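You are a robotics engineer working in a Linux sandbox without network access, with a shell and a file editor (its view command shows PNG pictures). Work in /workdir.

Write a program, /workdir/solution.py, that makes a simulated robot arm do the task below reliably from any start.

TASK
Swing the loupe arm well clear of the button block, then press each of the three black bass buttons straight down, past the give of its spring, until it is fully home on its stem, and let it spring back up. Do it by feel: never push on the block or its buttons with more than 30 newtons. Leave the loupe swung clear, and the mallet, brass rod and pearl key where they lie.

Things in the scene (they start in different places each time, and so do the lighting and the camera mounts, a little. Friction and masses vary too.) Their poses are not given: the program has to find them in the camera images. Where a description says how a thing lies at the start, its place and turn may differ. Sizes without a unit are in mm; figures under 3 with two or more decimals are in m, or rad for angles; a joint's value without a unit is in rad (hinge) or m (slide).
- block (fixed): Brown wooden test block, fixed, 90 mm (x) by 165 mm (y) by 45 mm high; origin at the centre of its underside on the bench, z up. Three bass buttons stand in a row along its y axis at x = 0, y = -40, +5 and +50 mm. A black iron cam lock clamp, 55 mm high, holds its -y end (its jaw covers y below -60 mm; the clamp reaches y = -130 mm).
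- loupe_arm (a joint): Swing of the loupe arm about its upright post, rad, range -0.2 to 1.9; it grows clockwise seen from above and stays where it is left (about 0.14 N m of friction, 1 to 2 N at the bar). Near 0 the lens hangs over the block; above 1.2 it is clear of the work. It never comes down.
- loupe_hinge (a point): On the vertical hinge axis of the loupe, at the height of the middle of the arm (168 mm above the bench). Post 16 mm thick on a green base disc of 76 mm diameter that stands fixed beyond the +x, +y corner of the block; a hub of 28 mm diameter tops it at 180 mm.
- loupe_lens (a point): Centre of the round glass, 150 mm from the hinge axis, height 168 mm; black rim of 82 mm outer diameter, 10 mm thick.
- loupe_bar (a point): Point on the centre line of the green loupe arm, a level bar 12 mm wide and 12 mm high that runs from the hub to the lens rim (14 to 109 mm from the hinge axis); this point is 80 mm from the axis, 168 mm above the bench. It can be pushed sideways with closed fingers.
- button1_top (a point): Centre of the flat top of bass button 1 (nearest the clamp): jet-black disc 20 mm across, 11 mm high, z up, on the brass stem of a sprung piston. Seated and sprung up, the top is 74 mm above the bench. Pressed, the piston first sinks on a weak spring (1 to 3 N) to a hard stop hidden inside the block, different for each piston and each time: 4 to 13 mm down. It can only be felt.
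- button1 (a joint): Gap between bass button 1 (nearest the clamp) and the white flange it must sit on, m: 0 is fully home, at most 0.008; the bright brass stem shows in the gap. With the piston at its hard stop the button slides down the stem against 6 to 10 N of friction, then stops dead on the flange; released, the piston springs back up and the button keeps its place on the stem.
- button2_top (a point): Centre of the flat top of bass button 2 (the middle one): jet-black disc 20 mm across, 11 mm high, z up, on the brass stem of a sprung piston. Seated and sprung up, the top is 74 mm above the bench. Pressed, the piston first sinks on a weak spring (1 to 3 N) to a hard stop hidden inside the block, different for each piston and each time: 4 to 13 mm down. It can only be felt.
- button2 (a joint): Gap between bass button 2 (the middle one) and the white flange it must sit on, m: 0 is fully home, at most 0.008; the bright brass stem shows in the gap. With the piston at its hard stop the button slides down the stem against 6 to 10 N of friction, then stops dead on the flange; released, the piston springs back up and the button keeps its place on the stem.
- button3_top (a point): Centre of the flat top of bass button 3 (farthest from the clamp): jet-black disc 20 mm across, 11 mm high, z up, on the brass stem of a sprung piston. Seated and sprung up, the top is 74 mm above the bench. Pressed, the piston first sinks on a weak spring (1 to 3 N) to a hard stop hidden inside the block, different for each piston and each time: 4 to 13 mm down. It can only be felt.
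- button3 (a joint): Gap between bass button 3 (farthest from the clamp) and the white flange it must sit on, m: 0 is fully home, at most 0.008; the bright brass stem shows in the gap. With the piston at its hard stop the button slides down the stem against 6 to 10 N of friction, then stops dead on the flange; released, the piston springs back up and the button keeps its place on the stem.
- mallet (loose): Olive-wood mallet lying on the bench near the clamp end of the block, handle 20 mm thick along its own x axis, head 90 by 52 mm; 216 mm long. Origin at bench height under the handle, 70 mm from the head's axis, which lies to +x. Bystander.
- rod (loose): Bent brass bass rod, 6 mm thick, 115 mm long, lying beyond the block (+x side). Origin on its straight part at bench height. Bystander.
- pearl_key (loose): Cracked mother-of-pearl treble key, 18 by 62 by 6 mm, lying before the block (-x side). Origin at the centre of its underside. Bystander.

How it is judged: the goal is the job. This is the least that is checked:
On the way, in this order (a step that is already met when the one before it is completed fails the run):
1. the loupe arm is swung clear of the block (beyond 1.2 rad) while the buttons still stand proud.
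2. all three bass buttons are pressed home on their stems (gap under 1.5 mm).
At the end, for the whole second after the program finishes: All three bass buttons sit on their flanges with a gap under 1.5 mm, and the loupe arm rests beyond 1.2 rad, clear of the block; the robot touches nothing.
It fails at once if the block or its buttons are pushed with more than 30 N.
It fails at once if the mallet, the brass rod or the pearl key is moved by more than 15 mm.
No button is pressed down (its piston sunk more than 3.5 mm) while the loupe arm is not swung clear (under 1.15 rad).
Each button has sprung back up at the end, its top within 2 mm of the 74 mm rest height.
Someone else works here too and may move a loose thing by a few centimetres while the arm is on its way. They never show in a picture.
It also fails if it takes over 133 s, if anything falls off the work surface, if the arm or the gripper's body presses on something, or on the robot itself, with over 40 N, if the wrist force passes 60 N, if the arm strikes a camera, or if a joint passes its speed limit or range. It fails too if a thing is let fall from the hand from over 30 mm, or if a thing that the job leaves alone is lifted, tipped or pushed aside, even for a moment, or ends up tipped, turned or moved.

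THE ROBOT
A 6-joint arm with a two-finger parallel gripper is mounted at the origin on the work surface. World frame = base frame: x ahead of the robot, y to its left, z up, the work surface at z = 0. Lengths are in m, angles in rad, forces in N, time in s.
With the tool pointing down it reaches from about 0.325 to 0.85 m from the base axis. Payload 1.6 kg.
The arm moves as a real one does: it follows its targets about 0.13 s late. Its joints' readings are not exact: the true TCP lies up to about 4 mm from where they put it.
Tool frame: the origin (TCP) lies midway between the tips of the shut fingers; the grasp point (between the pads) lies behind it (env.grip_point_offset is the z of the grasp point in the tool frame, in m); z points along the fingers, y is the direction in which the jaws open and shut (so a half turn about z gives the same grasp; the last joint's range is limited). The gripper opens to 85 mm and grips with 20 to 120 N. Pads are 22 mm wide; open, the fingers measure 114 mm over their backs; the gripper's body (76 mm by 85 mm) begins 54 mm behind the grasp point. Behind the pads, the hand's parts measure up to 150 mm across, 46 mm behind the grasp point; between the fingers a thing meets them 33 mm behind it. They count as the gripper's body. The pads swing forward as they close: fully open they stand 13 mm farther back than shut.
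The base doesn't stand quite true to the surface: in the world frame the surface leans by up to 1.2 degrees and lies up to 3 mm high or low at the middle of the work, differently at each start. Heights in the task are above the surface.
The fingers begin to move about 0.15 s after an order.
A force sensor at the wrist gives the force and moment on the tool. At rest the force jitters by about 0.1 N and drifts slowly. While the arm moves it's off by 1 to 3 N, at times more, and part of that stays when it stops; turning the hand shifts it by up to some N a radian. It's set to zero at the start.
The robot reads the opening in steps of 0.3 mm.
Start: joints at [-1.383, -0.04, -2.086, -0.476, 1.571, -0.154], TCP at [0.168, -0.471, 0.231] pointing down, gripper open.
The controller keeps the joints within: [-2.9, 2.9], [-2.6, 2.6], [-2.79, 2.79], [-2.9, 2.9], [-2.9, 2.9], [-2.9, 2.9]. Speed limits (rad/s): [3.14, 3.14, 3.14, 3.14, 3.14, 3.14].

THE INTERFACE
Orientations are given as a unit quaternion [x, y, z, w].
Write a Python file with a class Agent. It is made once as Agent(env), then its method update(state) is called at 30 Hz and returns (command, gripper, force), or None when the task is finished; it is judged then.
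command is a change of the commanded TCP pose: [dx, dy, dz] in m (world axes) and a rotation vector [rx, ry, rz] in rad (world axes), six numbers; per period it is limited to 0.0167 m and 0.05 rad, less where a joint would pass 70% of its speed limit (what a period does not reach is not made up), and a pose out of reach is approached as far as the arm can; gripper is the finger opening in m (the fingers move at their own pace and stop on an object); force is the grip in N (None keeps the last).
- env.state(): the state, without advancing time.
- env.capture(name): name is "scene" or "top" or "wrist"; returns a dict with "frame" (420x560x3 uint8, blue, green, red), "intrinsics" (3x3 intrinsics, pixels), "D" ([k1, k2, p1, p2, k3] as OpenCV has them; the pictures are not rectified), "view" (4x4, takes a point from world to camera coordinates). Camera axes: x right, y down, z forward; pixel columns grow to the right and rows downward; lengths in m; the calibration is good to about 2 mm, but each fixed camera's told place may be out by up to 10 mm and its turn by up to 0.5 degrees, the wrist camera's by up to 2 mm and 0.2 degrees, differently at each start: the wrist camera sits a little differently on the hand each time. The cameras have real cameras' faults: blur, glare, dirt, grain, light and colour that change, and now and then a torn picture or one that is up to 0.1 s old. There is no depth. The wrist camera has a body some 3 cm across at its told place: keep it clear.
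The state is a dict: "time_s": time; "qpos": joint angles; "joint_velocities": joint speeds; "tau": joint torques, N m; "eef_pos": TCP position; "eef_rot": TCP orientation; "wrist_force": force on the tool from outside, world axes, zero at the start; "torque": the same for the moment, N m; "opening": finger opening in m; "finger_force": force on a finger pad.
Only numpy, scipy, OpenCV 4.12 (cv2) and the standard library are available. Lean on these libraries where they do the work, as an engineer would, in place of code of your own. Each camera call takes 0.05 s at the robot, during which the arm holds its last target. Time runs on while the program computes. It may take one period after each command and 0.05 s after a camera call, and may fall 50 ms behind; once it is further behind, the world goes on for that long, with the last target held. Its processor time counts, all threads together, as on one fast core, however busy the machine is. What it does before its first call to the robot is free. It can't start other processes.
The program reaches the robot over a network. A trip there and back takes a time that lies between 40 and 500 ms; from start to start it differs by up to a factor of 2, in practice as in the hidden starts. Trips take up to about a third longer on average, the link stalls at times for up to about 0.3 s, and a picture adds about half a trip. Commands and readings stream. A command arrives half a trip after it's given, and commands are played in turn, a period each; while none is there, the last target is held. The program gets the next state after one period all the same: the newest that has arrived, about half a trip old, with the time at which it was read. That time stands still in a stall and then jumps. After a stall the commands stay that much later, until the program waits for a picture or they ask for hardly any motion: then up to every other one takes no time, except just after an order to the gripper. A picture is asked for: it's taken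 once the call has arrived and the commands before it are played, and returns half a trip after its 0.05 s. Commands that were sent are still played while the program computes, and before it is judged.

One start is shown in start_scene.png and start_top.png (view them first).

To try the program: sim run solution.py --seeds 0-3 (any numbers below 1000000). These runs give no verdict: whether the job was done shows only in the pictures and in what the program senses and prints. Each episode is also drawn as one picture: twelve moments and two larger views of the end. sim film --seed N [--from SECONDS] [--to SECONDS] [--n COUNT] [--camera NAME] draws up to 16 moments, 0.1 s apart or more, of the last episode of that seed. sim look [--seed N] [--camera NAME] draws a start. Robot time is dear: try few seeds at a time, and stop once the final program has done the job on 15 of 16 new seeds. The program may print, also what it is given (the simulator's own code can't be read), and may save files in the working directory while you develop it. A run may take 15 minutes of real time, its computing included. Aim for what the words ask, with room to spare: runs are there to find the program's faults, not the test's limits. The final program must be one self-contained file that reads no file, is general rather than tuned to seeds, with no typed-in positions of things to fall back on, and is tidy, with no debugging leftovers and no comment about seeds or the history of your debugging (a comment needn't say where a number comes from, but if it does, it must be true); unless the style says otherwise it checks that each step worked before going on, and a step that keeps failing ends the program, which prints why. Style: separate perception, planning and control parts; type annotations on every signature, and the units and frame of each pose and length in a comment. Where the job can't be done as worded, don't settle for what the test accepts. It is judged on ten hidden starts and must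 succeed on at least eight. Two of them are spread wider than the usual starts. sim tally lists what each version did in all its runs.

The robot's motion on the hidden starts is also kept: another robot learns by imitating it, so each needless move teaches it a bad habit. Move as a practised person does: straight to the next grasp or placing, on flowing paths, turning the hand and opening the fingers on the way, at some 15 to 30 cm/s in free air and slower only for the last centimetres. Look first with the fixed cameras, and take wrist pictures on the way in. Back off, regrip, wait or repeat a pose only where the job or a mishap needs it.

View /workdir/start_scene.png

View /workdir/start_top.png

```bash
cd /workdir; ls -la; sim --help; which sim; python3 -V; nproc
```

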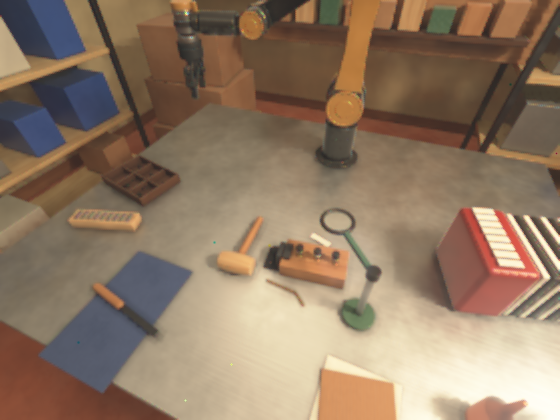

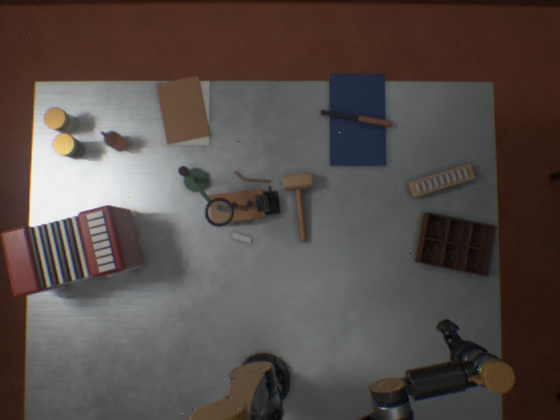

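```text
total 532
drwxr-xr-x  3 agent agent   4096 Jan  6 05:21 .
drwxr-xr-x 23 root  root    4096 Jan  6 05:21 ..
drwxr-xr-x  2 agent agent   4096 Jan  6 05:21 pics
-rw-r--r--  1 agent agent 249103 Jan  1  1970 start_scene.png
-rw-r--r--  1 agent agent 280445 Jan  1  1970 start_top.png
usage: sim [-h] {run,look,film,tally} ...

positional arguments:
  {run,look,film,tally}

options:
  -h, --help            show this help message and exit
/bin/sim
Python 3.13.15
4
```

```bash
cd /workdir; ls -la pics; for c in run look film tally; do sim $c --help; done; python3 -c "import cv2,scipy,numpy;print(cv2.__version__,scipy.__version__,numpy.__version__)"; pip list 2>/dev/null
```

```text
total 8
drwxr-xr-x 2 agent agent 4096 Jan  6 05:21 .
drwxr-xr-x 3 agent agent 4096 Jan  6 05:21 ..
usage: sim run [-h] [--seeds SEEDS] [--film] program

positional arguments:
  program

options:
  -h, --help     show this help message and exit
  --seeds SEEDS
  --film
usage: sim look [-h] [--seed SEED] [--camera CAMERA]

options:
  -h, --help       show this help message and exit
  --seed SEED
  --camera CAMERA
usage: sim film [-h] [--seed SEED] [--from START] [--to STOP] [--n N]
                [--camera CAMERA]

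options:
  -h, --help       show this help message and exit
  --seed SEED
  --from START
  --to STOP
  --n N
  --camera CAMERA
usage: sim tally [-h] [program]

positional arguments:
  program

options:
  -h, --help  show this help message and exit
4.12.0 1.16.1 2.3.5
```

```bash
cd /workdir; mkdir -p dev data; cat > dev/grab.py <<'E'
import numpy as np, pickle, time, os, glob
class Agent:
    def __init__(s, env):
        s.env=env
        d={}
        t=[env.state()['time_s']]
        for n in ('scene','top','wrist'):
            d[n]=[]
            for k in range(2):
                d[n].append(env.capture(n)); t.append(env.state()['time_s'])
        d['state']=env.state()
        print(t, env.grip_point_offset, [a for a in dir(env) if not a.startswith('_')])
        k=len(glob.glob('/workdir/data/g*.pkl'))
        if k==0:
            print(d['state'])
        for n in ('scene','top','wrist'):
            c=d[n][0]
            if k<2: print(n,{a:(b if a!='frame' else 0) for a,b in c.items()}, np.linalg.inv(c['view']))
        pickle.dump(d,open('/workdir/data/g%d_%d.pkl'%(k,os.getpid()),'wb'))
    def update(s,st): return None
E
sim run dev/grab.py --seeds 0-3; ls data pics
```

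```text
seed 0: ran (5.9 s)
  peaks (forces smoothed over 0.04 s; joint_speed as a share of its limit): {'wrist_N': 0.04, 'joint_speed': 0.0}
  printed:
    [0.0, 0.5333, 1.3083, 2.0667, 2.8333, 3.6, 4.3667] -0.0187 ['MotionError', 'capture', 'grip_point_offset', 'state']
seed 1: ran (4.56 s)
  peaks (forces smoothed over 0.04 s; joint_speed as a share of its limit): {'wrist_N': 0.04, 'joint_speed': 0.0}
  printed:
    [0.0, 0.3833, 0.9167, 1.4583, 1.9917, 2.5583, 3.0917] -0.0187 ['MotionError', 'capture', 'grip_point_offset', 'state']
    scene {'frame': 0, 'intrinsics': array([[288.32222222,   0.        , 279.5       ],
           [  0.        , 288.32222222, 209.5       ],
           [  0.        ,   0.        ,   1.        ]]), 'D': array([-0.0091,  0.0116,  0.    ,  0.    ,  0.    ]), 'view': array([[-0.38609523,  0.92235808,  0.01364011,  0.21022363],
           [ 0.64227343,  0.27940788, -0.7137339 , -0.24260549],
           [-0.66212938, -0.26680857, -0.70028413,  1.10314654],
           [ 0.        ,  0.        ,  0.        ,  1.        ]])} [[-0.38609523  0.64227343 -0.66212938  0.96741114]
     [ 0.92235808  0.27940788 -0.26680857  0.16821338]
     [ 0.01364011 -0.7137339  -0.70028413  0.59649278]
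     [ 0.          0.          0.          1.        ]]
    top {'frame': 0, 'intrinsics': array([[405.22416667,   0.        , 279.68083333],
           [  0.        , 405.04916667, 214.365     ],
           [  0.        ,   0.        ,   1.        ]]), 'D': array([-7.390e-03, -5.318e-02, -5.800e-04,  2.000e-05,  3.621e-02]), 'view': array([[-0.02007847, -0.99979269, -0.00338037, -0.01326628],
           [-0.99809358,  0.02024148, -0.05830508,  0.51187767],
           [ 0.05836141,  0.00220325, -0.99829309,  1.25064238],
           [ 0.        ,  0.        ,  0.        ,  1.        ]])} [[-0.02007847 -0.99809358  0.05836141  0.4376462 ]
     [-0.99979269  0.02024148  0.00220325 -0.02638017]
     [-0.00338037 -0.05830508 -0.99829309  1.27830787]
     [ 0.          0.          0.          1.        ]]
    wrist {'frame': 0, 'intrinsics': array([[379.89      ,   0.        , 279.5       ],
           [  0.        , 380.99833333, 209.5       ],
           [  0.        ,   0.        ,   1.        ]]), 'D': array([-0.08095,  0.06   ,  0.     ,  0.     ,  0.     ]), 'view': array([[-9.42349715e-01, -3.34629480e-01,  3.53866458e-04,
            -1.88335855e-02],
           [-3.15262922e-01,  8.88165117e-01,  3.34323220e-01,
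             4.25465223e-01],
           [-1.12188697e-01,  3.14937830e-01, -9.42458412e-01,
             5.43924148e-01],
           [ 0.00000000e+00,  0.00000000e+00,  0.00000000e+00,
             1.00000000e+00]])} [[-9.42349715e-01 -3.15262922e-01 -1.12188697e-01  1.77407727e-01]
     [-3.34629480e-01  8.88165117e-01  3.14937830e-01 -5.55487934e-01]
     [ 3.53866458e-04  3.34323220e-01 -9.42458412e-01  3.70389650e-01]
     [ 0.00000000e+00  0.00000000e+00  0.00000000e+00  1.00000000e+00]]
seed 2: ran (5.12 s)
  peaks (forces smoothed over 0.04 s; joint_speed as a share of its limit): {'wrist_N': 0.01, 'joint_speed': 0.0}
  printed:
    [0.0, 0.4417, 1.0833, 1.7167, 2.3417, 2.9917, 3.6167] -0.0187 ['MotionError', 'capture', 'grip_point_offset', 'state']
seed 3: ran (4.57 s)
  peaks (forces smoothed over 0.04 s; joint_speed as a share of its limit): {'wrist_N': 0.02, 'joint_speed': 0.0}
  printed:
    [0.0, 0.375, 0.9167, 1.4583, 2.0167, 2.5667, 3.1] -0.0187 ['MotionError', 'capture', 'grip_point_offset', 'state']
    {'time_s': 3.1, 'qpos': array([-1.38163514, -0.03980364, -2.08871002, -0.47343021,  1.57258275,
           -0.15380811]), 'joint_velocities': array([-9.28669356e-05,  4.19179886e-05, -8.33457519e-04,  4.03831623e-05,
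            2.25801264e-04,  2.96261808e-04]), 'tau': array([-3.37795641e-01, -1.98631772e+01,  1.65271333e+01, -4.26886896e+00,
           -4.53201510e-02, -3.91628178e-03]), 'eef_pos': array([ 0.1682616 , -0.46939908,  0.22962165]), 'eef_rot': array([ 0.81739605, -0.57607067, -0.00106323, -0.00226773]), 'wrist_force': array([-0.05451647, -0.13889681, -0.03239926]), 'torque': array([-0.00345812,  0.00408672, -0.01643476]), 'finger_force': 0.0, 'opening': 0.085428}
    scene {'frame': 0, 'intrinsics': array([[288.32222222,   0.        , 279.5       ],
           [  0.        , 288.32222222, 209.5       ],
           [  0.        ,   0.        ,   1.        ]]), 'D': array([-0.0091,  0.0116,  0.    ,  0.    ,  0.    ]), 'view': array([[-0.42767519,  0.90386876, -0.01073265,  0.25516703],
           [ 0.66408069,  0.30611731, -0.68212098, -0.25635226],
           [-0.61326239, -0.29885356, -0.73116057,  1.10810332],
           [ 0.        ,  0.        ,  0.        ,  1.        ]])} [[-0.42767519  0.66408069 -0.61326239  0.95892529]
     [ 0.90386876  0.30611731 -0.29885356  0.17899698]
     [-0.01073265 -0.68212098 -0.73116057  0.63807682]
     [ 0.          0.          0.          1.        ]]
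    top {'frame': 0, 'intrinsics': array([[405.22416667,   0.        , 279.68083333],
           [  0.        , 405.04916667, 214.365     ],
           [  0.        ,   0.        ,   1.        ]]), 'D': array([-7.390e-03, -5.318e-02, -5.800e-04,  2.000e-05,  3.621e-02]), 'view': array([[ 0.02375344, -0.99964386, -0.0121626 , -0.03100634],
           [-0.99792454, -0.0229807 , -0.06015389,  0.49394714],
           [ 0.05985296,  0.01356622, -0.99811501,  1.25626433],
           [ 0.        ,  0.        ,  0.        ,  1.        ]])} [[ 0.02375344 -0.99792454  0.05985296  0.41846734]
     [-0.99964386 -0.0229807   0.01356622 -0.03668681]
     [-0.0121626  -0.06015389 -0.99811501  1.28323202]
     [ 0.          0.          0.          1.        ]]
    wrist {'frame': 0, 'intrinsics': array([[379.89      ,   0.        , 279.5       ],
           [  0.        , 380.99833333, 209.5       ],
           [  0.        ,   0.        ,   1.        ]]), 'D': array([-0.08095,  0.06   ,  0.     ,  0.     ,  0.     ]), 'view': array([[-0.9415653 , -0.33681809, -0.0028915 , -0.01730346],
           [-0.3186078 ,  0.887808  ,  0.33209339,  0.42621854],
           [-0.10928796,  0.31360887, -0.94324208,  0.54389103],
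           [ 0.        ,  0.        ,  0.        ,  1.        ]])} [[-0.9415653  -0.3186078  -0.10928796  0.17894495]
     [-0.33681809  0.887808    0.31360887 -0.5547974 ]
     [-0.0028915   0.33209339 -0.94324208  0.37142651]
     [ 0.          0.          0.          1.        ]]
4 run
data:
g0_895.pkl
g1_891.pkl
g2_894.pkl
g3_893.pkl

pics:
```

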